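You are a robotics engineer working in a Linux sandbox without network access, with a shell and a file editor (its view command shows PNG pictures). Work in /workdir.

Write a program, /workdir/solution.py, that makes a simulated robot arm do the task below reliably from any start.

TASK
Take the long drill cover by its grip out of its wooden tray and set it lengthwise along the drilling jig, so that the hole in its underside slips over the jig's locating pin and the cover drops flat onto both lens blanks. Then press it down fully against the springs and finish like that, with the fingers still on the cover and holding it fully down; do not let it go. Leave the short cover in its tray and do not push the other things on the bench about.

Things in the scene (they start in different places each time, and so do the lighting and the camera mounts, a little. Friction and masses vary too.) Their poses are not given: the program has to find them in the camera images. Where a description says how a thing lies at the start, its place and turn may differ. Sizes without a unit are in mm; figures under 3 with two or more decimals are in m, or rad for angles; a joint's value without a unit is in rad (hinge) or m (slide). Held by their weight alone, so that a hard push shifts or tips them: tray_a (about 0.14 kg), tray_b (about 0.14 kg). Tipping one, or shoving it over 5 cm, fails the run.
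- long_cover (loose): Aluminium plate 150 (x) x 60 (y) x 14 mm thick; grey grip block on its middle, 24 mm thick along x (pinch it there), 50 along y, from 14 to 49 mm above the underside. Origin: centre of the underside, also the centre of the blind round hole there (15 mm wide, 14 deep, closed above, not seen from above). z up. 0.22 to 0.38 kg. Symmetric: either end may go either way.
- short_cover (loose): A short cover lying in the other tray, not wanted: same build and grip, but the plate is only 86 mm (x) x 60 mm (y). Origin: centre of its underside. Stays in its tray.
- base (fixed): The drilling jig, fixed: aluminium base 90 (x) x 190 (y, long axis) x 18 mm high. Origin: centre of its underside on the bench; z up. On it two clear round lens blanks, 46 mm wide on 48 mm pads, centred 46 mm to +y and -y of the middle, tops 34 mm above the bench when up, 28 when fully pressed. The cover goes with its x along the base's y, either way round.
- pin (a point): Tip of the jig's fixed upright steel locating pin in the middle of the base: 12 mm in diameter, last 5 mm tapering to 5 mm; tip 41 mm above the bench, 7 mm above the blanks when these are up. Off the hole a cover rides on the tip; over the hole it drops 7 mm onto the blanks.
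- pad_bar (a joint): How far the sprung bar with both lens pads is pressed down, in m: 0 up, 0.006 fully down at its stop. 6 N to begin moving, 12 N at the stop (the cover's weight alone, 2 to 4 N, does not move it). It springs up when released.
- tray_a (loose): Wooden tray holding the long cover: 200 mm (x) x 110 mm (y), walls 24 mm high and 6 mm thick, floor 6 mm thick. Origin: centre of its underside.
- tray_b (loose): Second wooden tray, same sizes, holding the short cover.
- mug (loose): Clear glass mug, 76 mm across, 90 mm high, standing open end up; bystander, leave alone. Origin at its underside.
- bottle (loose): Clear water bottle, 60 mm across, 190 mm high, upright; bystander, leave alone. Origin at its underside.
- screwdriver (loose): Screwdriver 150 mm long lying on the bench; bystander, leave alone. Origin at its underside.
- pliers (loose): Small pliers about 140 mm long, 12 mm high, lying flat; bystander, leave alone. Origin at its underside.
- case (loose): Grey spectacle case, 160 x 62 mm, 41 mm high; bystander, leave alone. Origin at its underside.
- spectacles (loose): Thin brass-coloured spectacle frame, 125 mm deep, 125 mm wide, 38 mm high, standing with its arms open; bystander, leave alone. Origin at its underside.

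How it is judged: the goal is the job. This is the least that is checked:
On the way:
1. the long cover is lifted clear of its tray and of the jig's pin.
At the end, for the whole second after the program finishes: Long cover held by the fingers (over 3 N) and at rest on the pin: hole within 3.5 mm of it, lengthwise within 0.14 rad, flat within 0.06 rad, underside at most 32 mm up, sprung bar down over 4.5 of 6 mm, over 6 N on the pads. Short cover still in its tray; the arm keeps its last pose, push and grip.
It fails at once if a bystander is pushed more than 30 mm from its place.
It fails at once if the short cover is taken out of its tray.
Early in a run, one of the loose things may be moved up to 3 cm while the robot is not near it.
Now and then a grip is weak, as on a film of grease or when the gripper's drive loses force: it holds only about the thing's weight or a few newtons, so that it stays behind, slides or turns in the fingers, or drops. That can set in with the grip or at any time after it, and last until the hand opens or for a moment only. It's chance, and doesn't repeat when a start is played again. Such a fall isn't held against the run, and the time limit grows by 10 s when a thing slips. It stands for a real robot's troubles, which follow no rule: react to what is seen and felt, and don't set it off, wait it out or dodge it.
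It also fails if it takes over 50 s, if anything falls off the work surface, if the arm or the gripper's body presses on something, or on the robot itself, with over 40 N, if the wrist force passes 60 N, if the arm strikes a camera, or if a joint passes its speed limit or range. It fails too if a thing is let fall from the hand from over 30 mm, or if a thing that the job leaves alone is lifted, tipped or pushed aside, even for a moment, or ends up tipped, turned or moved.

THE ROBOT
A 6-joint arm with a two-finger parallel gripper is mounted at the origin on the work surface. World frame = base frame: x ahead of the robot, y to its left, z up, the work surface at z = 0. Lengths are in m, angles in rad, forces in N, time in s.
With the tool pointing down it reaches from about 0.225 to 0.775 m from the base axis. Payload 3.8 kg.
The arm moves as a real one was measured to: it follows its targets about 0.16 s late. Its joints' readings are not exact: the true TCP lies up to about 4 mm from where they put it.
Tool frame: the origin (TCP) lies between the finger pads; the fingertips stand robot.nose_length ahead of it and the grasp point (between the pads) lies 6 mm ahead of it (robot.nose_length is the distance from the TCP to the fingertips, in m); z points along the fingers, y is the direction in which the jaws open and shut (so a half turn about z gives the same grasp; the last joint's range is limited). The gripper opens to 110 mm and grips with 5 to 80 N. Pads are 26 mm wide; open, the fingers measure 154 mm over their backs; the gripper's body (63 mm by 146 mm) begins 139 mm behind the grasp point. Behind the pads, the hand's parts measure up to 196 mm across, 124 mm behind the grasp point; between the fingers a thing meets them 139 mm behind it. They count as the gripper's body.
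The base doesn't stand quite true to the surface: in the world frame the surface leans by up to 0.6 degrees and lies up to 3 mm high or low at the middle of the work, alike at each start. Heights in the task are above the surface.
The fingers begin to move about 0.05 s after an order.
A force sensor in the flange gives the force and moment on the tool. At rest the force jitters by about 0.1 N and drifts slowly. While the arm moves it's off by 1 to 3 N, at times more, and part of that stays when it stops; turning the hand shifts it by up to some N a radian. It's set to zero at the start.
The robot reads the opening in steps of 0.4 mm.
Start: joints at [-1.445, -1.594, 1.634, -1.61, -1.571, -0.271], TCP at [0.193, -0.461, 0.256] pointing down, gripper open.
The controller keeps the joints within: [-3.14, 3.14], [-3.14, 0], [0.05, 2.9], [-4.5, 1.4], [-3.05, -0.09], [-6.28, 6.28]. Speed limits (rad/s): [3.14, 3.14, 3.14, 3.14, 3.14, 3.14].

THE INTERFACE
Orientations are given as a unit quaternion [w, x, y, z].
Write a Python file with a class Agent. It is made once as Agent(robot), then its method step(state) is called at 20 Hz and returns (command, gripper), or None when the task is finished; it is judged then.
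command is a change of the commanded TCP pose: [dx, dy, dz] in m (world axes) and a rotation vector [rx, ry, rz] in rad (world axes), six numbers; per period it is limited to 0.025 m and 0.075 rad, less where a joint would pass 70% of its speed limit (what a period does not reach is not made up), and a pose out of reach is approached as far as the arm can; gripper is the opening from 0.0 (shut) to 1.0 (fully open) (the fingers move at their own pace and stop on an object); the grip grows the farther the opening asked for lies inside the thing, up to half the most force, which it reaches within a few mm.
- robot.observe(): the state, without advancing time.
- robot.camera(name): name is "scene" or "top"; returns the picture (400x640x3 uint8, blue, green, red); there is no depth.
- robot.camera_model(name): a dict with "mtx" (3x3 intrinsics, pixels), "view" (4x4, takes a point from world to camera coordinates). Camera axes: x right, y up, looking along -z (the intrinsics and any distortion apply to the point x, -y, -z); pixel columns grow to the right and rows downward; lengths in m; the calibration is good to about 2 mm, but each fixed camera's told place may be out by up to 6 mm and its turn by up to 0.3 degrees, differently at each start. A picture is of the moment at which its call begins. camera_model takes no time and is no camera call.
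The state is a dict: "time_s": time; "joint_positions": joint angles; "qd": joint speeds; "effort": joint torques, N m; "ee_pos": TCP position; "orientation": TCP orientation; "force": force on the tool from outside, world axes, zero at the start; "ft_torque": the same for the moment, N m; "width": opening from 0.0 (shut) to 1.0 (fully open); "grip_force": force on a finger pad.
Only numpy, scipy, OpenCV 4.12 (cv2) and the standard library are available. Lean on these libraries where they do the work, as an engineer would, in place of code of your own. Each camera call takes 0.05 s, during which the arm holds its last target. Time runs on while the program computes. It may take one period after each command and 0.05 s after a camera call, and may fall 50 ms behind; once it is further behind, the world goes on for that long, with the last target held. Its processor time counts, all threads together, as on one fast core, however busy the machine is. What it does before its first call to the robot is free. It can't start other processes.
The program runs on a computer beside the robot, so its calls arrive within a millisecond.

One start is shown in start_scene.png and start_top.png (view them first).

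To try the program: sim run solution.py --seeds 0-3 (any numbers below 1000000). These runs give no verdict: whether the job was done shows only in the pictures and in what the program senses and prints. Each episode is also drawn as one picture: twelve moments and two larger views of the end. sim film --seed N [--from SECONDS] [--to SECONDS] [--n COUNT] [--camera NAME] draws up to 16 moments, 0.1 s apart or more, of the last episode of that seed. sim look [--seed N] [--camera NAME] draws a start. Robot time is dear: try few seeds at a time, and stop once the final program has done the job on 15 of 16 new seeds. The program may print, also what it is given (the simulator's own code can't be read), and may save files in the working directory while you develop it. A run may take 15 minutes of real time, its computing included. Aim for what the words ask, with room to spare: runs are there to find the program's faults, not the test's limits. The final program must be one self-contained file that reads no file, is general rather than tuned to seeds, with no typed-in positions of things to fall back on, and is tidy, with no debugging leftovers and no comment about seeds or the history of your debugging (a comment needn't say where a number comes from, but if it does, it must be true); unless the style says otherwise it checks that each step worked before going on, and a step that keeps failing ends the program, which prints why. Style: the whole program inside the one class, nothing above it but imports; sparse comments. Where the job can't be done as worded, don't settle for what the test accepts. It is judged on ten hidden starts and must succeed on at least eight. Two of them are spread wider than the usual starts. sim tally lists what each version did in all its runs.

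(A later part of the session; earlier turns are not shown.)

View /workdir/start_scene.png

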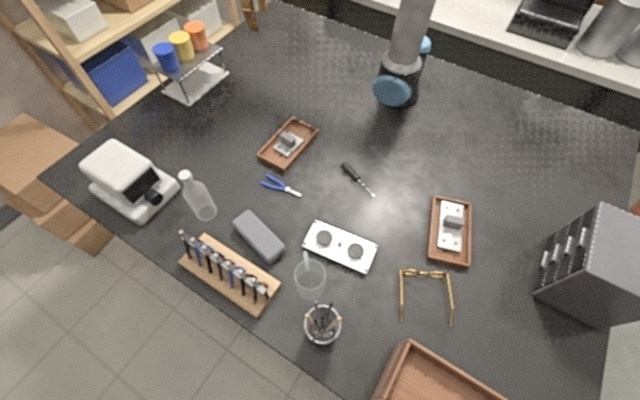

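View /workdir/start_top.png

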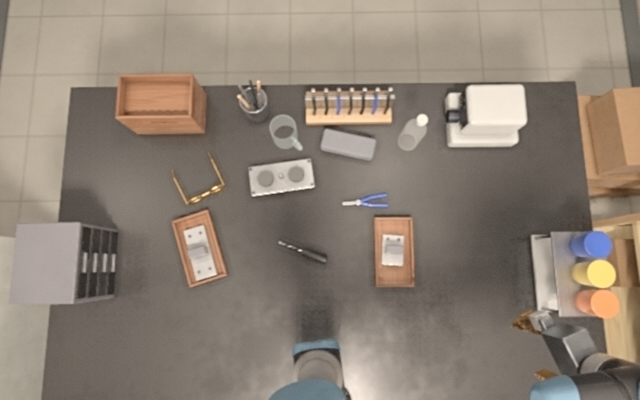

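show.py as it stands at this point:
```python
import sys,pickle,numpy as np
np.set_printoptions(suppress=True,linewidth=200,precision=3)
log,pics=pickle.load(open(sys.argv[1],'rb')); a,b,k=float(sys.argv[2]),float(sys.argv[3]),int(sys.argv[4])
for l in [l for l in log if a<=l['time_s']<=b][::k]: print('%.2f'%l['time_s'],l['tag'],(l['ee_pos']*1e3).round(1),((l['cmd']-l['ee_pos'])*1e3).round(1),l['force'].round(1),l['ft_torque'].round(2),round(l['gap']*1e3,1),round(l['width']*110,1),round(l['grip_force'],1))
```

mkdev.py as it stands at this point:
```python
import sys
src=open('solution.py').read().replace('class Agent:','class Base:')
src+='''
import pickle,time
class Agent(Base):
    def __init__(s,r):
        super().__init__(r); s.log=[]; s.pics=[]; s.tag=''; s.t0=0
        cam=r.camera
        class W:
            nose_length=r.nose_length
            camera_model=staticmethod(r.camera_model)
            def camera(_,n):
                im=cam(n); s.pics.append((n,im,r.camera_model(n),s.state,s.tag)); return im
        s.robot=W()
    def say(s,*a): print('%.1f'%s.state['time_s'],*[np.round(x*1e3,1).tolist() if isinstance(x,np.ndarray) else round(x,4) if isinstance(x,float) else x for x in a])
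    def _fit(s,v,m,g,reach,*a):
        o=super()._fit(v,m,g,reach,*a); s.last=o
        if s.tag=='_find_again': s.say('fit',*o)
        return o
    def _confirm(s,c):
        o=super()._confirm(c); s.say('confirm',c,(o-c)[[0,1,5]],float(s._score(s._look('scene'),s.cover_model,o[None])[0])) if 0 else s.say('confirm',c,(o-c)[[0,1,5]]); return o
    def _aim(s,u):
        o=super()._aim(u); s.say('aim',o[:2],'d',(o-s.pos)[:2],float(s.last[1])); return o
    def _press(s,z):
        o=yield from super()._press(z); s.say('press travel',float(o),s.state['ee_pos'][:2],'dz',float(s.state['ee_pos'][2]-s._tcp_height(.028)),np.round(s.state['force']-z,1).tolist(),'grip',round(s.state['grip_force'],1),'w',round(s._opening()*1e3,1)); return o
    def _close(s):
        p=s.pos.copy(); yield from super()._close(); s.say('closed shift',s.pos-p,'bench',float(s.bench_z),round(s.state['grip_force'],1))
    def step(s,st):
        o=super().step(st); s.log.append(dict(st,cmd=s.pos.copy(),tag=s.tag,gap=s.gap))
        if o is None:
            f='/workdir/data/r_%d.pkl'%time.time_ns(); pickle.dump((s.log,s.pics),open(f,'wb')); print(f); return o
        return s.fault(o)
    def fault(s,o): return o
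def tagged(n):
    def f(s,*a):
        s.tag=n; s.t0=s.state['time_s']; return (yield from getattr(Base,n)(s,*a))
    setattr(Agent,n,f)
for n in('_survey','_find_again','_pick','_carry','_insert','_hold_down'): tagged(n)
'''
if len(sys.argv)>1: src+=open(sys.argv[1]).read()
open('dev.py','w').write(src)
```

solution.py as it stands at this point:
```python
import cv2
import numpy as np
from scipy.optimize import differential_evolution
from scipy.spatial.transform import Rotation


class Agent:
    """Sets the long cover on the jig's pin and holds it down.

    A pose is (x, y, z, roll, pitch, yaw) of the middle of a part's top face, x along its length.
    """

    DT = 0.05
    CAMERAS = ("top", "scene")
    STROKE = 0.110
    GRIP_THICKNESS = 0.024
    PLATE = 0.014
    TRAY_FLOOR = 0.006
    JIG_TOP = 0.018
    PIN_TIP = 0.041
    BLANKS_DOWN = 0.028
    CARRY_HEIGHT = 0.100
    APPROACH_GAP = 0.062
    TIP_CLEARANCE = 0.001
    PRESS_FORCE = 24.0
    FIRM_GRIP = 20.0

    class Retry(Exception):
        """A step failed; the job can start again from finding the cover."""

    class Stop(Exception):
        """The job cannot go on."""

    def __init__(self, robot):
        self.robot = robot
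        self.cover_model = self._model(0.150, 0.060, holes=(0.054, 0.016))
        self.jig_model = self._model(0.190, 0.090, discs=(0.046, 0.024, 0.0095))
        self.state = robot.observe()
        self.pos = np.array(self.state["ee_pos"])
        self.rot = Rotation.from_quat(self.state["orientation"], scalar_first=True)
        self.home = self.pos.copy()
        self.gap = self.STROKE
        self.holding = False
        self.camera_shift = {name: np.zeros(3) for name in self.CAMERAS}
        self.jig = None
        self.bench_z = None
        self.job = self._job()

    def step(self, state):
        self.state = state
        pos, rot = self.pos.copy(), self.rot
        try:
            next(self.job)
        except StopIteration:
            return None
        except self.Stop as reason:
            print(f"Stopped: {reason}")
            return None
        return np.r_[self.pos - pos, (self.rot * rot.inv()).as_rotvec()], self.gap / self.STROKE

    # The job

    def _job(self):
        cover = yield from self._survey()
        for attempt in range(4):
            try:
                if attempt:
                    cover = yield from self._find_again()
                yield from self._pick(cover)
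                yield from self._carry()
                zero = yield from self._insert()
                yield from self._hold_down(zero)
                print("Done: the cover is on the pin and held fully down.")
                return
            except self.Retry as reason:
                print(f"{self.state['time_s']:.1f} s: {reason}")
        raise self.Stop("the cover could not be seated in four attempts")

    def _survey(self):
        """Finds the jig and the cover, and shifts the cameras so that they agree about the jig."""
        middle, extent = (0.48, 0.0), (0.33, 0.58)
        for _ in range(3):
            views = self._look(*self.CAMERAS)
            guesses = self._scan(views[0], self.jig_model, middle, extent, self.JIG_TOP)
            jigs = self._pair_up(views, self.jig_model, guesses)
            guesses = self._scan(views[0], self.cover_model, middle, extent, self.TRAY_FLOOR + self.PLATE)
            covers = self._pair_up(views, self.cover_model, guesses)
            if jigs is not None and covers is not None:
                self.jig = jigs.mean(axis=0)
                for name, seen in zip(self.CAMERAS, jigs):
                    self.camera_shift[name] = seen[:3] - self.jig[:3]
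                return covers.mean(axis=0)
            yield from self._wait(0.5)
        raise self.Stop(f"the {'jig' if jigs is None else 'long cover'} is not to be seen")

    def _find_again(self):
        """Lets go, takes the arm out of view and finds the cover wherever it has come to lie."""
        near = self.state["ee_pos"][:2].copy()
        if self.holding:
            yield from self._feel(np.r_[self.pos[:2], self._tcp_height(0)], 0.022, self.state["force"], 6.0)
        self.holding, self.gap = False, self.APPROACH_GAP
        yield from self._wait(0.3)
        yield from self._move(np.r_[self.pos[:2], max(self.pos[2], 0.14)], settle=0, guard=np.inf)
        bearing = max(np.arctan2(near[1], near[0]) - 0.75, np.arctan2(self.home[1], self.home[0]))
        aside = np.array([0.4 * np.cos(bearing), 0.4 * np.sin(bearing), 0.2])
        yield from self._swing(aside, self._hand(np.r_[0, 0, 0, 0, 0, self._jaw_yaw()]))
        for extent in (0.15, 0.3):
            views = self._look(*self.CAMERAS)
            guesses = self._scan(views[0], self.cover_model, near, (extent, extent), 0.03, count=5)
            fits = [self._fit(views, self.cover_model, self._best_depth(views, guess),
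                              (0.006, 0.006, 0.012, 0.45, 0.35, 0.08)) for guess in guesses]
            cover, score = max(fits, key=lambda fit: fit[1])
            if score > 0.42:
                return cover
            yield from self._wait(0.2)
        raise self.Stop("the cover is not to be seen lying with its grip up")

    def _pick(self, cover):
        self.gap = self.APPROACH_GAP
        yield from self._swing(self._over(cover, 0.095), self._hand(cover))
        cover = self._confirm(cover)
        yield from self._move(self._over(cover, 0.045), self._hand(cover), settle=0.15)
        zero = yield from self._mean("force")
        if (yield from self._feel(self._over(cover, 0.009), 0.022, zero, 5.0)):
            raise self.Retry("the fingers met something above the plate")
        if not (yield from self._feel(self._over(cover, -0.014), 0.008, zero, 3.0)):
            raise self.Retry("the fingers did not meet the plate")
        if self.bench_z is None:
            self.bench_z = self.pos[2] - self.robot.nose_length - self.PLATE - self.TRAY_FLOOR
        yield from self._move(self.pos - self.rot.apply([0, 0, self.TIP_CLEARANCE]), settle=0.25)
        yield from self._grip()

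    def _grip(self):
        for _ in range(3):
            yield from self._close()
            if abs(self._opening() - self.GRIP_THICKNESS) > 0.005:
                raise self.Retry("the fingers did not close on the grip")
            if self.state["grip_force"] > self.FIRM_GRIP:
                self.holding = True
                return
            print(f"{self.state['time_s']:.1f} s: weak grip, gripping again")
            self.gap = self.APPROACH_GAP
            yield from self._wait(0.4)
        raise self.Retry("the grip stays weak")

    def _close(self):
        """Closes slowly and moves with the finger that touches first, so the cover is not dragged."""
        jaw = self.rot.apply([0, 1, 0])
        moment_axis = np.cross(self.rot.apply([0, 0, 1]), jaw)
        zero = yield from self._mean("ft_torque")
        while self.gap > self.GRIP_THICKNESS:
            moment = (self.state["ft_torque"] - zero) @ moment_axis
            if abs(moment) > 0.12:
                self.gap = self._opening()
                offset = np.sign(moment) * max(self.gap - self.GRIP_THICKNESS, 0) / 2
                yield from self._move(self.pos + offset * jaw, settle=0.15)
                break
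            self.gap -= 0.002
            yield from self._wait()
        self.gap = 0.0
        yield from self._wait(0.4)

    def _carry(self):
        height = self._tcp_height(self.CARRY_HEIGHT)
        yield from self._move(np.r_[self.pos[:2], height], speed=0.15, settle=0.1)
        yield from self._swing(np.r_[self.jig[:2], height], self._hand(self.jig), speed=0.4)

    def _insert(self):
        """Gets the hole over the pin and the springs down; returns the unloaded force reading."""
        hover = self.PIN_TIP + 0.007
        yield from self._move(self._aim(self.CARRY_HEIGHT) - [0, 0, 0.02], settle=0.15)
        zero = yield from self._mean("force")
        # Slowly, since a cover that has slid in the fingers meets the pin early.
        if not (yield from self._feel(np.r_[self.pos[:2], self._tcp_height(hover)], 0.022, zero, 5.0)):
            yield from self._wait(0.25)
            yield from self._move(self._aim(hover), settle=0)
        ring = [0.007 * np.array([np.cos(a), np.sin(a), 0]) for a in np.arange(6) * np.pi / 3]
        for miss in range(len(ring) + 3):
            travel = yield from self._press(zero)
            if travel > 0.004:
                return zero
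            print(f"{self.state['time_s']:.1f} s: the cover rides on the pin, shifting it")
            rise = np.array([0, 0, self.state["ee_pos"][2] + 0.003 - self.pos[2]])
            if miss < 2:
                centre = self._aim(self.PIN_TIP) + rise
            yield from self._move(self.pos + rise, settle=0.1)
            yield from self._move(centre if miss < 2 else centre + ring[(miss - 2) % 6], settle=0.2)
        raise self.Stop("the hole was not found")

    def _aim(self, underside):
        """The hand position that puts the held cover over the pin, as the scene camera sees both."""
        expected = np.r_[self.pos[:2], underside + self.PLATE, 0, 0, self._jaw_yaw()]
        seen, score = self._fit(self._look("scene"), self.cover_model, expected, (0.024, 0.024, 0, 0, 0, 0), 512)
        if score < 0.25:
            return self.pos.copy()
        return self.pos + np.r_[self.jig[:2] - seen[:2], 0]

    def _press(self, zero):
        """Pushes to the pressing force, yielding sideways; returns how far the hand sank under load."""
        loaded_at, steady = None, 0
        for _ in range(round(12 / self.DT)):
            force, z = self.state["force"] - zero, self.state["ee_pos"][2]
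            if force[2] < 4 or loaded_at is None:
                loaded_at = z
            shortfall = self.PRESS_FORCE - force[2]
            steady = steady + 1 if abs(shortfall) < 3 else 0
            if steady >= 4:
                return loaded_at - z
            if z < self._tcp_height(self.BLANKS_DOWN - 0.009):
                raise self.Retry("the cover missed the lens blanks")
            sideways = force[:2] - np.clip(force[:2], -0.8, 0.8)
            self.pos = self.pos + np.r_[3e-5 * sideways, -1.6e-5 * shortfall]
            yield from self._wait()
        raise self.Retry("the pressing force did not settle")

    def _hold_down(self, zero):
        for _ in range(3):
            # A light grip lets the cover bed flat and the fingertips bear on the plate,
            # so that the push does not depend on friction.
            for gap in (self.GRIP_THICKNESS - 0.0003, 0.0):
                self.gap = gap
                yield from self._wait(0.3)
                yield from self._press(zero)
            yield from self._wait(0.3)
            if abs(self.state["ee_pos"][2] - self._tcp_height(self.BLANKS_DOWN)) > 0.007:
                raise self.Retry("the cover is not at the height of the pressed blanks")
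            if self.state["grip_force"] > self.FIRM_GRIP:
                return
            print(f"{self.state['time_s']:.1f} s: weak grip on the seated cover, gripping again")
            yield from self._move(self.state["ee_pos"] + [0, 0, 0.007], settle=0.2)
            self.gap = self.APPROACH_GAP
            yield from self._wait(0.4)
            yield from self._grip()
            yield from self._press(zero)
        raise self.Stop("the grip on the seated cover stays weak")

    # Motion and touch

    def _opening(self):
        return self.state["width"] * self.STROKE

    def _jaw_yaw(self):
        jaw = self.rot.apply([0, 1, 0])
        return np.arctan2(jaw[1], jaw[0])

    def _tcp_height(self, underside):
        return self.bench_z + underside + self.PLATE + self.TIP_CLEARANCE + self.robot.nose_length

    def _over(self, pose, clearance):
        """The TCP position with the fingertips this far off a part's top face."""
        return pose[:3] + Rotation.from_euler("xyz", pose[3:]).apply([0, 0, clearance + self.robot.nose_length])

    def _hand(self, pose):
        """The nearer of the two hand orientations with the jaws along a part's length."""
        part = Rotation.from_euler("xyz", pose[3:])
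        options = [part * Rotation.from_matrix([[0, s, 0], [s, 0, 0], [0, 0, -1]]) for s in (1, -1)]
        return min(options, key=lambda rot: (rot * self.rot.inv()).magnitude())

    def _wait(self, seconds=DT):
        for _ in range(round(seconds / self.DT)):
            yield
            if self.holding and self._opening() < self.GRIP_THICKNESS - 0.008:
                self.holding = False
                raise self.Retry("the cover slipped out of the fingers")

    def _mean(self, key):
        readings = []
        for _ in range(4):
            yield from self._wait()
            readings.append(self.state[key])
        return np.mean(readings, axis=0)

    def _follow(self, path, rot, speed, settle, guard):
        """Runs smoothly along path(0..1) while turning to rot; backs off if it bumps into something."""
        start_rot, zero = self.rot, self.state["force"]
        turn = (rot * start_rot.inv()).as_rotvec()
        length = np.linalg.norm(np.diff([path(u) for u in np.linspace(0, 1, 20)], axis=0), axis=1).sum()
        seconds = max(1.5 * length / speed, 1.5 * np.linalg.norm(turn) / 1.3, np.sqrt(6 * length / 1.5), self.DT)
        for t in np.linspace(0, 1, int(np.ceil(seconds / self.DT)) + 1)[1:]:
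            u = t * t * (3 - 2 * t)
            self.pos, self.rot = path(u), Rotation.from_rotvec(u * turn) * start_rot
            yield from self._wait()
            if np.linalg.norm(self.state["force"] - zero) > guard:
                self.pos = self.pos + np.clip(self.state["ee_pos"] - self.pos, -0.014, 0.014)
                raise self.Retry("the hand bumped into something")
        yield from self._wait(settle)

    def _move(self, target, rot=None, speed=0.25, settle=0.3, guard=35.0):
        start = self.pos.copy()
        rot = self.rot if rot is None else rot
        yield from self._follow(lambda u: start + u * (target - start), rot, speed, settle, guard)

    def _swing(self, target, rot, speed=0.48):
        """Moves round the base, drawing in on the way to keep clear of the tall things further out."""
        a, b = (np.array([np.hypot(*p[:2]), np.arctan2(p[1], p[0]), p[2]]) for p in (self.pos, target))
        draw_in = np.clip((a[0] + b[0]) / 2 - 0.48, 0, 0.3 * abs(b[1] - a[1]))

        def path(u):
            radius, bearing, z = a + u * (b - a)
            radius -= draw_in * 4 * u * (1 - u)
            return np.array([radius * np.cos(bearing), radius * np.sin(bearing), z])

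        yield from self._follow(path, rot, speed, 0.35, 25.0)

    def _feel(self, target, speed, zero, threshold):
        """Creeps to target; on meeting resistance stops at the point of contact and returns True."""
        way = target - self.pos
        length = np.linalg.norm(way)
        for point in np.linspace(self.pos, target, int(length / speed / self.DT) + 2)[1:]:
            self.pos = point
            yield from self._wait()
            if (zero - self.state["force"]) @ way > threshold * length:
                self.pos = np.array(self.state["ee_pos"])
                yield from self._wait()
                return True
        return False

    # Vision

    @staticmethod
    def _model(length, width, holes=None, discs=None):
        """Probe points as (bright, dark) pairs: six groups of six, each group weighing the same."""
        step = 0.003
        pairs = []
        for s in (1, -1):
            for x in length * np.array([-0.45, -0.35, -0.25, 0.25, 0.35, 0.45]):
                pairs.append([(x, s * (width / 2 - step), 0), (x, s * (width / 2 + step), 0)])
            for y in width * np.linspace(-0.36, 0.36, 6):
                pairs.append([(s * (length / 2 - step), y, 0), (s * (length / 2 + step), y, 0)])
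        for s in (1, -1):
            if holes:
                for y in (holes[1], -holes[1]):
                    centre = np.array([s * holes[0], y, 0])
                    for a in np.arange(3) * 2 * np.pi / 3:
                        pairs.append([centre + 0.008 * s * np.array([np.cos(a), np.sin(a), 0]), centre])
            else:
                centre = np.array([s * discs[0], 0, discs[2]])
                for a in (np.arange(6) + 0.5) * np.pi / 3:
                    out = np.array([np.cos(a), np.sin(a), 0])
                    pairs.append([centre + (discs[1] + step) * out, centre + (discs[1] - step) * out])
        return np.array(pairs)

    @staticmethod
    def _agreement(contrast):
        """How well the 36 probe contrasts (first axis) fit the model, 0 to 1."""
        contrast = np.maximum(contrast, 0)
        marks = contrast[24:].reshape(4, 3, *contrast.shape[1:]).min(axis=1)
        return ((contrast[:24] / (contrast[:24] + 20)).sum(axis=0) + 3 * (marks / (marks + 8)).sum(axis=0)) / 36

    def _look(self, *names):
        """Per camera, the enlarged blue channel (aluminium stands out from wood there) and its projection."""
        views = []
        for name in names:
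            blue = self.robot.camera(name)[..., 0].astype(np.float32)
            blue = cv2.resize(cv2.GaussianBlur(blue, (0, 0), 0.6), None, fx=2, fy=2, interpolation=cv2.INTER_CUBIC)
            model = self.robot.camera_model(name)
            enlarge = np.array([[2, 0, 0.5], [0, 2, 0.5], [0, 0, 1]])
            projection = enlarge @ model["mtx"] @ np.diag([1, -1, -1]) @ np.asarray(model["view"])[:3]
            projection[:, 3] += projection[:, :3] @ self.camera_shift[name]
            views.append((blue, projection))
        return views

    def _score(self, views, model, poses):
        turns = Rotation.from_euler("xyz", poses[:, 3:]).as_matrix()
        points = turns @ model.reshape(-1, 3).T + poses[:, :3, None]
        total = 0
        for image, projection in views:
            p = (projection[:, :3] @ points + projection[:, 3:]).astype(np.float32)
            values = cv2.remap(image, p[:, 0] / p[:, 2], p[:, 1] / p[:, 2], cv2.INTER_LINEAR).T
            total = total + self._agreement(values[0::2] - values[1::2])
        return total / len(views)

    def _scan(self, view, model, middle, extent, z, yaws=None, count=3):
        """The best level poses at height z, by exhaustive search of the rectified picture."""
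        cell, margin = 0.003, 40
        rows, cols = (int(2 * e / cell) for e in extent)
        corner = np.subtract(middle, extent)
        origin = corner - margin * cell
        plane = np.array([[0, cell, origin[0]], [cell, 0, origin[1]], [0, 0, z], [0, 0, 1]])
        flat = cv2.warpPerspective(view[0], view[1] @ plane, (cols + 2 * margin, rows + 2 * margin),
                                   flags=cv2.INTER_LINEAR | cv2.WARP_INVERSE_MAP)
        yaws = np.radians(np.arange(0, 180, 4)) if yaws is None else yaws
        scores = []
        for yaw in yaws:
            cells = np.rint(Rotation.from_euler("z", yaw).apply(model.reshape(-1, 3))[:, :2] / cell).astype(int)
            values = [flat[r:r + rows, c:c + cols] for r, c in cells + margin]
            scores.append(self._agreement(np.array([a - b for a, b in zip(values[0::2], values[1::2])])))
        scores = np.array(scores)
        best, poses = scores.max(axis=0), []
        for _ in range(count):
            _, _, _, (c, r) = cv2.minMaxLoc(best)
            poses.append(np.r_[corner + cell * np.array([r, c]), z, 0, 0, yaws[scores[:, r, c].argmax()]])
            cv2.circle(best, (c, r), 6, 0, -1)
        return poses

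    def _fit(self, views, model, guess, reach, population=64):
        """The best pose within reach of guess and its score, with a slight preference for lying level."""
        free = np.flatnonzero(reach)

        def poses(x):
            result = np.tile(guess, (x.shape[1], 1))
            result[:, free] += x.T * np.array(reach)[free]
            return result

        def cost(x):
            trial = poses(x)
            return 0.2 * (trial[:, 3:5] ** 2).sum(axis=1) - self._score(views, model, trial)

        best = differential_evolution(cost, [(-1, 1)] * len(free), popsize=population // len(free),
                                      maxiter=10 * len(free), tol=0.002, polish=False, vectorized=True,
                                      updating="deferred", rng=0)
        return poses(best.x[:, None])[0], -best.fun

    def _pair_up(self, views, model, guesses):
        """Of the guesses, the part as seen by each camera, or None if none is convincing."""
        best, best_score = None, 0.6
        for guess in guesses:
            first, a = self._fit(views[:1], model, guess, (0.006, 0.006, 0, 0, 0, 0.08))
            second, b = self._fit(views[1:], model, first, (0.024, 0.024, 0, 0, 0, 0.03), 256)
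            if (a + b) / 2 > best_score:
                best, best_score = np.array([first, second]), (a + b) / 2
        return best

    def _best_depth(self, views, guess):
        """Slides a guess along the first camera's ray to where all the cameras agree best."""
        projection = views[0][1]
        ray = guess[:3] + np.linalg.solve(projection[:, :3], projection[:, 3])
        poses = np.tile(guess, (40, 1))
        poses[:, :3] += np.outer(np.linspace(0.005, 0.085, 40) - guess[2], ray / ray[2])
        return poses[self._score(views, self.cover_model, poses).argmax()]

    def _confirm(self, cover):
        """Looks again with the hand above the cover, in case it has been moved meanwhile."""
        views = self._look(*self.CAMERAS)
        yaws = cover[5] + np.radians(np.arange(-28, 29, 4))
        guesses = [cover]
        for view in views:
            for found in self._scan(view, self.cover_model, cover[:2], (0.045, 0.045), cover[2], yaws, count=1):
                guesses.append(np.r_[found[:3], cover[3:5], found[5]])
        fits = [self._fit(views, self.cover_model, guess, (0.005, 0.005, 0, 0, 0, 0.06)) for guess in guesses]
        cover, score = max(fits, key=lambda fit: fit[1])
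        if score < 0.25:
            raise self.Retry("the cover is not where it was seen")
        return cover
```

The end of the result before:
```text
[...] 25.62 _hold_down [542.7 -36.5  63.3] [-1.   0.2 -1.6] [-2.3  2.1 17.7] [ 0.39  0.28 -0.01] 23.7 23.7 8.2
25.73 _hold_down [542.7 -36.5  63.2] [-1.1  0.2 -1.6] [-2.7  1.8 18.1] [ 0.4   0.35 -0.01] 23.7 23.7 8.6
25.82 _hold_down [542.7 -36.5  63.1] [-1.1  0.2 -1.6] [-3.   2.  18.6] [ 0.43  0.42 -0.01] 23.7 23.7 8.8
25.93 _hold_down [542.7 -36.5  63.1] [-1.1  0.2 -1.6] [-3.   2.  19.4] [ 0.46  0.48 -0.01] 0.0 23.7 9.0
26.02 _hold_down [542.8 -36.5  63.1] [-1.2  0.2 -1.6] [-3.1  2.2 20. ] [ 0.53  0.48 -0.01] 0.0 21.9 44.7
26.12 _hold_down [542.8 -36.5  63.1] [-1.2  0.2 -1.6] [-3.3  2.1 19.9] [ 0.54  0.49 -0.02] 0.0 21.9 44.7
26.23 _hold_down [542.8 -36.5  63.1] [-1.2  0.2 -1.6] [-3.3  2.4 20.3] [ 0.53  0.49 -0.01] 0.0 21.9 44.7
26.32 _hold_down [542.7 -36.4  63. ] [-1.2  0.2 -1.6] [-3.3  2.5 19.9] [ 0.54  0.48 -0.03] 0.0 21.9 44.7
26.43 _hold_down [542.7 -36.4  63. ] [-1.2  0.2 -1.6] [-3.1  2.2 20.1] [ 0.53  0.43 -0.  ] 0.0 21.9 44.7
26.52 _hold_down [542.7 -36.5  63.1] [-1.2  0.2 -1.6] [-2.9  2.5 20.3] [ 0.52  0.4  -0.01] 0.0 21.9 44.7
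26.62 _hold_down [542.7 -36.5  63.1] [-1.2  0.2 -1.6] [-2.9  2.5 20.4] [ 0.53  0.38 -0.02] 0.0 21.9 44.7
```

```bash
cd /workdir; python3 - <<'E'
s=open('solution.py').read()
def rep(a,b,n=1):
    global s
    assert s.count(a)==n,a
    s=s.replace(a,b)
rep("    PRESS_FORCE = 24.0\n","    SEAT_FORCE = 21.0\n    HOLD_FORCE = 30.0\n")
rep("travel = yield from self._press(zero)","travel = yield from self._press(zero, self.SEAT_FORCE)")
rep("                yield from self._press(zero)\n","                yield from self._press(zero, self.HOLD_FORCE)\n")
rep("            yield from self._press(zero)\n","            yield from self._press(zero, self.SEAT_FORCE)\n")
rep("def _press(self, zero):","def _press(self, zero, target):")
rep("Pushes to the pressing force,","Pushes down to the target force,")
rep("self.PRESS_FORCE - force[2]","target - force[2]")
rep('''if abs(self.state["ee_pos"][2] - self._tcp_height(self.BLANKS_DOWN)) > 0.007:''','''if self.state["ee_pos"][2] > self._tcp_height(self.BLANKS_DOWN + 0.005):''')
rep("self.BLANKS_DOWN - 0.009","self.BLANKS_DOWN - 0.011")
rep("+ [0, 0, 0.007], settle","+ [0, 0, 0.009], settle")
open('solution.py','w').write(s)
E
sed -i 's/def _press(s,z):/def _press(s,z,t):/; s/_press(z);/_press(z,t);/' mkdev.py
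mk(){ cat > f_$1.py <<E
def fault(s,o):
    if not hasattr(s,'ft') and s.tag=='$2' and s.state['time_s']-s.t0>$3: s.ft=s.state['time_s']; print('inject',s.ft,s.state['ee_pos'])
    if hasattr(s,'ft') and s.state['time_s']-s.ft<$4: return o[0],$5/110
    return o
Agent.fault=fault
E
python3 mkdev.py f_$1.py; cp dev.py dev_$1.py; }
mk mid _carry 1.9 0.5 26; mk edge _carry 1.5 0.5 26; mk jig _insert 0.1 0.5 26; mk slide _insert 0.1 0.09 24.3
(sim run dev_mid.py --seeds 20; sim run dev_jig.py --seeds 21;  sim run dev_slide.py --seeds 22; sim run dev_edge.py --seeds 23)
```

```text
seed 20: ran (51.26 s, 1.86 s of it while the program computed)
  peaks (forces smoothed over 0.04 s; joint_speed as a share of its limit): {'wrist_N': 26.73, 'joint_speed': 0.66}
  printed:
    4.2 confirm [534.3, 150.5, 20.0, 0.0, 0.0, 184.5] [0.8, -0.8, -1.7]
    10.2 closed shift [0.0, 0.0, 0.0] bench -0.0016 40.0
    inject 12.125 [0.48533666 0.02736141 0.13826807]
    12.8 s: the cover slipped out of the fingers
    14.7 fit [472.4, 22.2, 27.3, -61.8, 100.0, 688.1] 0.757
    14.7 fit [484.0, 12.0, 30.9, 22.6, 77.4, 993.5] 0.4376
    14.7 fit [461.3, 31.1, 25.1, -179.6, 128.0, 953.7] 0.4195
    14.7 fit [448.0, -159.0, 5.4, -243.7, 24.6, 2761.6] 0.3181
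    14.7 fit [403.5, -55.7, 20.4, -78.2, -91.1, 1027.1] 0.2986
    16.8 confirm [472.4, 22.2, 27.3, -61.8, 100.0, 688.1] [0.4, -1.8, 29.3]
    23.0 closed shift [0.0, 0.0, 0.0] bench -0.0016 8.8
    23.0 s: weak grip, gripping again
    25.0 closed shift [0.0, 0.0, 0.0] bench -0.0016 6.6
    25.0 s: weak grip, gripping again
    26.9 closed shift [0.0, 0.0, 0.0] bench -0.0016 7.2
    26.9 s: weak grip, gripping again
    27.3 s: the grip stays weak
    29.8 fit [470.8, 21.7, 27.3, -76.3, 106.0, 704.8] 0.7523
    29.8 fit [482.2, 13.6, 30.1, -134.6, 125.2, 972.5] 0.4572
    29.8 fit [551.1, 94.9, 21.1, -27.9, 49.2, 781.3] 0.3665
    29.8 fit [467.3, 62.3, 21.5, 21.2, 27.1, 3068.8] 0.355
    29.8 fit [465.1, 44.8, 19.5, 108.0, -88.3, 268.8] 0.3477
    31.6 confirm [470.8, 21.7, 27.3, -76.3, 106.0, 704.8] [-0.1, -0.2, 1.0]
    37.8 closed shift [0.0, 0.0, 0.0] bench -0.0016 40.0
    40.2 aim [478.1, -107.0] d [1.3, 3.3] 0.414
    42.8 aim [477.7, -105.6] d [-0.4, 1.5] 0.3304
    47.6 press travel 0.0075 [477.9, -107.1] dz -0.0011 [-1.1, 1.5, 20.1] grip 40.0 w 21.9
    49.2 press travel 0.0033 [478.3, -107.1] dz -0.0047 [-1.6, 1.2, 27.8] grip 12.4 w 23.7
    49.7 press travel 0.0 [478.3, -107.1] dz -0.0048 [-1.3, 1.5, 28.8] grip 47.0 w 21.9
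    Done: the cover is on the pin and held fully down.
    /workdir/data/r_1799214760707522014.pkl
seed 20 drawn, picture: /workdir/pics/film_29_20.png
1 run
seed 21: stopped at 24.93 s: the force at the wrist passed 60 N (24.93 s, 1.83 s of it while the program computed)
  peaks (forces smoothed over 0.04 s; joint_speed as a share of its limit): {'wrist_N': 63.62, 'joint_speed': 0.43}
  printed:
    5.1 confirm [573.0, 392.6, 20.0, 0.0, 0.0, 2594.4] [-1.2, -0.2, -24.8]
    11.0 closed shift [0.0, 0.0, 0.0] bench -0.0008 40.0
    14.4 aim [495.7, -107.2] d [5.3, -5.5] 0.5271
    inject 14.5667 [ 0.49030316 -0.10163206  0.13897245]
    15.2 s: the cover slipped out of the fingers
    17.4 fit [491.0, -102.1, 49.8, 67.2, 30.5, 1282.1] 0.5875
    17.4 fit [484.1, -76.3, 31.9, -29.8, 104.9, 1256.1] 0.3516
    17.4 fit [510.0, -84.6, 20.6, 73.4, -51.0, 1284.1] 0.3371
    17.4 fit [450.7, -139.7, 9.1, -183.0, 68.2, 2702.8] 0.3879
    17.4 fit [474.2, -99.1, 38.2, -300.1, 72.8, 1289.6] 0.3345
    19.3 confirm [491.0, -102.1, 49.8, 67.2, 30.5, 1282.1] [-0.5, 0.1, 14.7]
seed 21 drawn, picture: /workdir/pics/film_30_21.png
1 run
seed 22: ran (24.37 s, 1.43 s of it while the program computed)
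  peaks (forces smoothed over 0.04 s; joint_speed as a share of its limit): {'wrist_N': 25.43, 'joint_speed': 0.38}
  printed:
    4.6 confirm [512.7, 342.7, 20.0, 0.0, 0.0, 3057.0] [0.4, -3.5, 41.9]
    10.6 closed shift [0.0, 0.0, 0.0] bench -0.0015 39.8
    14.1 aim [631.1, -157.1] d [3.4, -3.5] 0.6301
    inject 14.275 [ 0.62751013 -0.15352933  0.13817551]
    16.6 aim [630.9, -158.1] d [-0.2, -1.0] 0.5661
    21.1 press travel 0.0066 [630.6, -157.9] dz -0.0005 [-2.9, 1.6, 19.6] grip 39.9 w 22.2
    22.3 press travel 0.0011 [630.6, -157.8] dz -0.0021 [-2.0, 1.8, 27.4] grip 11.5 w 23.7
    22.8 press travel -0.0 [630.6, -157.8] dz -0.0021 [-1.2, 1.3, 28.2] grip 43.7 w 22.2
    Done: the cover is on the pin and held fully down.
    /workdir/data/r_1799214828171625403.pkl
seed 22 drawn, picture: /workdir/pics/film_31_22.png
1 run
seed 23: ran (33.98 s, 1.77 s of it while the program computed)
  peaks (forces smoothed over 0.04 s; joint_speed as a share of its limit): {'wrist_N': 25.29, 'joint_speed': 0.5}
  printed:
    3.0 confirm [423.1, -333.6, 20.0, 0.0, 0.0, 224.6] [0.3, 0.7, -2.6]
    9.1 closed shift [0.0, 0.0, 0.0] bench -0.0028 40.0
    inject 10.65 [ 0.43219663 -0.27540671  0.13691183]
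    11.3 s: the cover slipped out of the fingers
    13.4 fit [434.6, -190.3, 15.6, -25.2, 23.5, 525.0] 0.8097
    13.4 fit [430.0, -179.8, 16.7, -39.9, 54.9, 289.0] 0.4929
    13.4 fit [440.8, -142.6, 14.7, -91.6, 54.3, 2782.0] 0.361
    13.4 fit [444.3, -201.5, 16.5, -138.2, 30.2, 828.0] 0.5038
    13.4 fit [495.9, -202.8, 19.4, 97.1, 78.4, 2210.9] 0.3361
    15.0 confirm [434.6, -190.3, 15.6, -25.2, 23.5, 525.0] [-0.7, -1.1, -5.6]
    21.3 closed shift [0.0, 0.0, 0.0] bench -0.0028 39.9
    23.9 aim [549.5, 82.1] d [0.4, -2.4] 0.7001
    26.4 aim [550.0, 83.2] d [0.6, 1.1] 0.6204
    30.7 press travel 0.0073 [548.9, 83.7] dz 0.0013 [-3.5, 1.2, 19.4] grip 40.0 w 21.9
    31.9 press travel 0.0018 [548.6, 83.7] dz -0.001 [-2.5, 0.3, 27.4] grip 11.8 w 23.7
    32.4 press travel 0.0 [548.6, 83.7] dz -0.001 [-1.1, 0.4, 27.6] grip 44.8 w 22.2
    Done: the cover is on the pin and held fully down.
    /workdir/data/r_1799214875153311452.pkl
seed 23 drawn, picture: /workdir/pics/film_32_23.png
1 run
```

```bash
cd /workdir; python3 show.py data/r_1799214760707522014.pkl 20.6 26 2; python3 show.py data/r_1799214760707522014.pkl 35.5 38.5 3;  sim film --seed 21 --from 19 --to 25 --n 12 --camera scene; sim film --seed 20 --from 12 --to 42 --n 12 --camera scene; sim tally
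```

View /workdir/pics/film_30_21.png

View /workdir/pics/film_29_20.png

```text
20.63 _pick [473.7  23.2  52.4] [-0.1 -0.2 -1.6] [-1.2 -0.3  0.2] [ 0.28 -0.09 -0.  ] 62.0 62.0 0.0
20.73 _pick [473.6  23.1  51.6] [-0.1 -0.2 -1.6] [-1.3 -0.8  0.4] [ 0.28 -0.09  0.  ] 62.0 62.0 0.0
20.83 _pick [473.6  23.   50.8] [-0.1 -0.2 -1.6] [-1.4 -0.3  0.1] [ 0.29 -0.08  0.01] 62.0 62.0 0.0
20.93 _pick [473.6  22.9  50. ] [-0.1 -0.2 -1.6] [-1.4 -0.2  0.4] [ 0.29 -0.07  0.01] 62.0 62.0 0.2
21.03 _pick [473.6  22.8  49.3] [-0.1 -0.2 -1.7] [-1.6  0.3  2.8] [ 0.23  0.09 -0.02] 62.0 62.0 1.5
21.13 _pick [473.7  22.7  48.7] [-0.   0.1  0.8] [-2.1  0.9  8. ] [ 0.25  0.62 -0.09] 62.0 62.0 4.0
21.23 _pick [473.8  22.8  49. ] [-0.   0.1  1. ] [-2.7  0.6  5. ] [ 0.3   0.57 -0.09] 62.0 62.0 2.8
21.33 _pick [473.8  22.9  49.6] [-0.   0.   0.4] [-1.9  0.6  1.6] [ 0.32  0.16 -0.04] 62.0 62.0 0.8
21.43 _pick [473.8  22.9  49.9] [-0.   0.   0.1] [-1.6  0.5  0.6] [ 0.32  0.05 -0.01] 62.0 62.0 0.3
21.53 _pick [473.7  22.9  50. ] [ 0. -0.  0.] [-1.7  0.4  0.2] [ 0.32 -0.   -0.  ] 62.0 62.0 0.2
21.63 _pick [473.7  22.9  50. ] [-0. -0.  0.] [-2.   0.2 -0. ] [ 0.32  0.   -0.  ] 62.0 62.0 0.2
21.73 _pick [473.7  22.9  50. ] [-0. -0. -0.] [-1.5  0.2  0. ] [ 0.31 -0.01  0.  ] 58.0 62.0 0.2
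21.83 _pick [473.7  22.9  50. ] [-0. -0. -0.] [-1.6 -0.2  0.1] [ 0.24 -0.    0.  ] 54.0 58.8 0.2
21.93 _pick [473.7  22.9  50. ] [-0.  0. -0.] [-1.7  0.1 -0.2] [ 0.25 -0.01  0.01] 50.0 55.2 0.2
22.03 _pick [473.7  22.9  50. ] [0. 0. 0.] [-1.9  0.2  0.1] [ 0.24 -0.01  0.01] 46.0 51.2 0.2
22.13 _pick [473.7  22.9  50. ] [-0.  0. -0.] [-1.4  0.  -0.2] [ 0.25 -0.03  0.01] 42.0 46.9 0.1
22.23 _pick [473.8  22.9  50. ] [-0.  0. -0.] [-1.7  0.  -0.1] [ 0.25 -0.03  0.  ] 38.0 43.0 0.1
22.33 _pick [473.7  22.9  50. ] [-0.  0. -0.] [-1.6  0.1  0.1] [ 0.26 -0.03  0.  ] 34.0 39.1 0.1
22.43 _pick [473.7  22.9  50. ] [ 0. -0.  0.] [-1.8  0.  -0.4] [ 0.26 -0.03  0.01] 30.0 35.1 0.1
22.53 _pick [473.7  22.9  50. ] [0. 0. 0.] [-1.5  0.1 -0.2] [ 0.27 -0.04  0.01] 26.0 31.2 0.1
22.63 _pick [473.7  22.9  50. ] [-0. -0. -0.] [-1.5  0.2 -0.4] [ 0.26 -0.04  0.01] 0.0 27.2 0.1
22.73 _pick [473.8  22.9  50. ] [-0. -0. -0.] [-2.   0.9  0.9] [ 0.42  0.11 -0.04] 0.0 22.2 39.9
22.83 _pick [473.7  23.   50. ] [ 0.  -0.1 -0. ] [-1.6  0.8  0.2] [ 0.44  0.07 -0.06] 0.0 21.9 40.2
22.93 _pick [473.7  23.   50. ] [ 0.  -0.1 -0. ] [-1.8  0.5  0.3] [ 0.42  0.08 -0.06] 0.0 23.3 9.1
23.03 _pick [473.7  23.   50. ] [ 0.  -0.1  0. ] [-1.7  0.6  0.2] [ 0.43  0.08 -0.05] 62.0 23.3 8.8
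23.13 _pick [473.7  22.9  50. ] [-0. -0. -0.] [-1.1 -0.2 -0.4] [ 0.3  -0.09  0.01] 62.0 32.6 0.0
23.23 _pick [473.7  22.9  50. ] [-0. -0. -0.] [-1.2 -0.  -0.1] [ 0.31 -0.09  0.01] 62.0 57.3 0.1
23.33 _pick [473.7  22.9  50. ] [-0. -0. -0.] [-1.1  0.2 -0.2] [ 0.31 -0.09  0.01] 62.0 61.3 0.1
23.43 _pick [473.7  22.9  50. ] [-0. -0.  0.] [-1.1 -0.  -0.3] [ 0.32 -0.1   0.02] 62.0 62.0 0.1
23.53 _pick [473.8  22.9  50. ] [-0. -0. -0.] [-1.4 -0.  -0.5] [ 0.33 -0.1   0.01] 62.0 62.0 0.1
23.63 _pick [473.7  22.9  50. ] [-0. -0. -0.] [-1.1 -0.2 -0.2] [ 0.32 -0.11  0.  ] 60.0 62.0 0.1
23.73 _pick [473.7  22.9  50. ] [-0. -0. -0.] [-1.5  0.1 -0.4] [ 0.25 -0.04  0.01] 56.0 60.6 0.1
23.83 _pick [473.7  22.9  50. ] [0. 0. 0.] [-1.4 -0.2  0.1] [ 0.25 -0.03  0.01] 52.0 57.0 0.1
23.93 _pick [473.7  22.9  50. ] [-0.  0. -0.] [-1.5  0.1  0. ] [ 0.26 -0.03  0.  ] 48.0 53.0 0.1
24.03 _pick [473.7  22.9  50. ] [-0.  0. -0.] [-1.3 -0.2 -0.1] [ 0.26 -0.04  0.  ] 44.0 49.1 0.1
24.13 _pick [473.7  22.9  50. ] [-0.  0. -0.] [-1.3 -0.  -0.3] [ 0.26 -0.04  0.01] 40.0 45.2 0.1
24.23 _pick [473.7  22.9  50. ] [-0.  0. -0.] [-1.1 -0.2 -0.4] [ 0.26 -0.04  0.01] 36.0 41.2 0.1
24.33 _pick [473.7  22.9  50. ] [-0.  0. -0.] [-1.3 -0.2 -0.4] [ 0.27 -0.04  0.  ] 32.0 36.9 0.0
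24.43 _pick [473.7  22.9  50. ] [-0. -0. -0.] [-1.3 -0.1 -0.5] [ 0.26 -0.05  0.  ] 28.0 33.0 0.0
24.53 _pick [473.7  22.9  50. ] [-0. -0. -0.] [-1.3  0.  -0.4] [ 0.27 -0.05  0.01] 24.0 29.0 0.0
24.63 _pick [473.7  22.9  50. ] [-0.  0. -0.] [-1.6 -0.2 -0.6] [ 0.27 -0.05  0.01] 0.0 25.1 0.0
24.73 _pick [473.7  22.9  50. ] [ 0. -0.  0.] [-1.1  0.3 -0.2] [ 0.35  0.04 -0.01] 0.0 21.9 40.0
24.83 _pick [473.7  22.9  50. ] [ 0. -0. -0.] [-1.5  0.2  0. ] [ 0.37  0.07 -0.04] 0.0 21.9 40.0
24.93 _pick [473.7  22.9  50. ] [ 0. -0.  0.] [-1.7  0.1  0. ] [ 0.34  0.05 -0.04] 0.0 23.7 6.9
25.03 _pick [473.7  22.9  50. ] [ 0. -0.  0.] [-1.8  0.4 -0. ] [ 0.35  0.06 -0.04] 62.0 23.7 6.6
25.13 _pick [473.8  22.9  50. ] [-0.  0. -0.] [-1.2 -0.  -0.3] [ 0.31 -0.09  0.01] 62.0 48.7 0.1
25.23 _pick [473.8  22.9  50. ] [-0. -0. -0.] [-1.2  0.2 -0.4] [ 0.31 -0.1   0.02] 62.0 60.6 0.1
25.33 _pick [473.7  22.9  50. ] [-0. -0. -0.] [-1.1  0.1 -0.4] [ 0.31 -0.1   0.02] 62.0 61.6 0.1
25.43 _pick [473.8  22.9  50. ] [-0. -0. -0.] [-1.  -0.1 -0.5] [ 0.32 -0.1   0.02] 62.0 62.0 0.1
25.53 _pick [473.7  22.9  50. ] [-0.  0. -0.] [-1.2  0.1 -0.3] [ 0.32 -0.1   0.02] 62.0 62.0 0.1
25.63 _pick [473.8  22.9  50. ] [-0. -0. -0.] [-1.1 -0.  -0.1] [ 0.32 -0.1   0.02] 58.0 62.0 0.1
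25.73 _pick [473.7  22.9  50. ] [0. 0. 0.] [-1.3  0.1 -0.4] [ 0.25 -0.03 -0.  ] 54.0 58.8 0.1
25.83 _pick [473.7  22.9  50. ] [0. 0. 0.] [-1.1 -0.1 -0.4] [ 0.26 -0.04 -0.  ] 50.0 55.2 0.1
25.93 _pick [473.7  22.9  50. ] [0. 0. 0.] [-1.1 -0.1 -0.4] [ 0.24 -0.03 -0.  ] 46.0 51.2 0.1
35.54 _pick [471.4  24.6  51.2] [-0.  -0.2 -1.6] [-1.5 -0.1  0.1] [ 0.32 -0.06  0.01] 62.0 62.0 0.0
35.69 _pick [471.4  24.4  50. ] [-0.1 -0.2 -1.6] [-0.5 -0.1 -0.1] [ 0.32 -0.08  0.  ] 62.0 62.0 0.0
35.84 _pick [471.4  24.3  48.9] [-0.1 -0.2 -1.6] [-0.9 -0.   1.6] [ 0.3  -0.04 -0.  ] 62.0 62.0 0.6
35.99 _pick [471.5  24.2  48.1] [-0.   0.2  1.4] [-1.4  0.8  4.1] [ 0.32  0.15 -0.03] 62.0 62.0 2.1
36.14 _pick [471.5  24.3  49.1] [-0.   0.   0.5] [-1.3  0.   0.4] [ 0.35  0.03 -0.01] 62.0 62.0 0.4
36.29 _pick [471.6  24.3  49.5] [-0.  -0.   0.1] [-0.7 -0.  -0. ] [ 0.34 -0.03 -0.  ] 62.0 62.0 0.1
36.44 _pick [471.5  24.3  49.5] [-0.  0. -0.] [-1.  -0.3 -0.5] [ 0.33 -0.04  0.02] 62.0 62.0 0.1
36.59 _pick [471.5  24.3  49.5] [0. 0. 0.] [-0.7 -0.1 -0.1] [ 0.31 -0.05 -0.  ] 56.0 60.6 0.1
36.74 _pick [471.5  24.3  49.5] [ 0. -0. -0.] [-0.8 -0.  -0.3] [ 0.32 -0.05  0.  ] 50.0 55.2 0.1
36.89 _pick [471.5  24.3  49.5] [ 0. -0.  0.] [-1.  -0.3 -0.1] [ 0.31 -0.06  0.  ] 44.0 49.1 0.1
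37.04 _pick [471.5  24.3  49.5] [0. 0. 0.] [-1.1 -0.1 -0.1] [ 0.31 -0.05 -0.  ] 38.0 43.0 0.1
37.19 _pick [471.5  24.4  49.5] [-0. -0. -0.] [-1.  -0.3 -0.4] [ 0.32 -0.05 -0.  ] 32.0 36.9 0.1
37.34 _pick [471.5  24.3  49.5] [ 0.  0. -0.] [-0.7 -0.2 -0.2] [ 0.32 -0.04 -0.01] 26.0 31.2 0.1
37.49 _pick [471.5  24.4  49.5] [-0. -0.  0.] [-0.   0.8 -0.4] [ 0.63 -0.28  0.02] 0.0 25.1 0.5
37.64 _pick [471.5  24.4  49.5] [-0. -0. -0.] [-0.8 -0.  -0.6] [ 0.37 -0.11  0.02] 0.0 21.9 40.0
37.79 _pick [471.5  24.4  49.5] [-0. -0. -0.] [-1.   0.2 -0.5] [ 0.38 -0.12  0.  ] 0.0 21.9 40.0
37.94 _carry [471.4  24.4  49.6] [ 0.1 -0.   6.5] [-0.7 -0.  -3. ] [ 0.41 -0.2   0.02] 0.0 21.9 40.0
38.09 _carry [471.1  24.4  53.9] [ 0.4 -0.1 18.6] [-1.6  0.8 -4.2] [ 0.47 -0.09  0.01] 0.0 21.9 40.0
38.24 _carry [471.3  24.4  67.2] [ 0.2 -0.1 26.7] [-0.8  0.7 -3.5] [ 0.45 -0.09  0.02] 0.0 21.9 40.0
38.39 _carry [471.5  24.4  86.7] [ 0.  -0.  28.6] [-0.9  0.1 -3.6] [ 0.44 -0.08  0.01] 0.0 21.9 40.0
picture: /workdir/pics/part_0_21.png
picture: /workdir/pics/part_1_20.png
version 1, grab.py: 2 runs, on seeds 0-1; peak wrist force 0 N, highest fall 0 mm, largest shift of a thing to be left alone 0 mm
version 2, grab.py: 14 runs, on seeds 2-15; peak wrist force 0 N, highest fall 0 mm, largest shift of a thing to be left alone 0 mm
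version 3, exp.py: 1 runs, on seeds 0; peak wrist force 34 N, highest fall 0 mm, largest shift of a thing to be left alone 0 mm
version 4, dev.py: 3 runs, on seeds 0-2; peak wrist force 20 N, highest fall 0 mm, largest shift of a thing to be left alone 0 mm
version 5, dev.py: 8 runs, on seeds 3-10; peak wrist force 21 N, highest fall 0 mm, largest shift of a thing to be left alone 0 mm
version 6, dev_mid.py: 1 runs, on seeds 20; peak wrist force 27 N, highest fall 53 mm, largest shift of a thing to be left alone 1 mm
version 7, dev_jig.py: 1 runs, on seeds 21; peak wrist force 64 N, highest fall 41 mm, largest shift of a thing to be left alone 0 mm
version 8, dev_slide.py: 1 runs, on seeds 22; peak wrist force 25 N, highest fall 0 mm, largest shift of a thing to be left alone 0 mm
version 9, dev_edge.py: 1 runs, on seeds 23; peak wrist force 25 N, highest fall 65 mm, largest shift of a thing to be left alone 0 mm
The program as it stands hasn't run.
```

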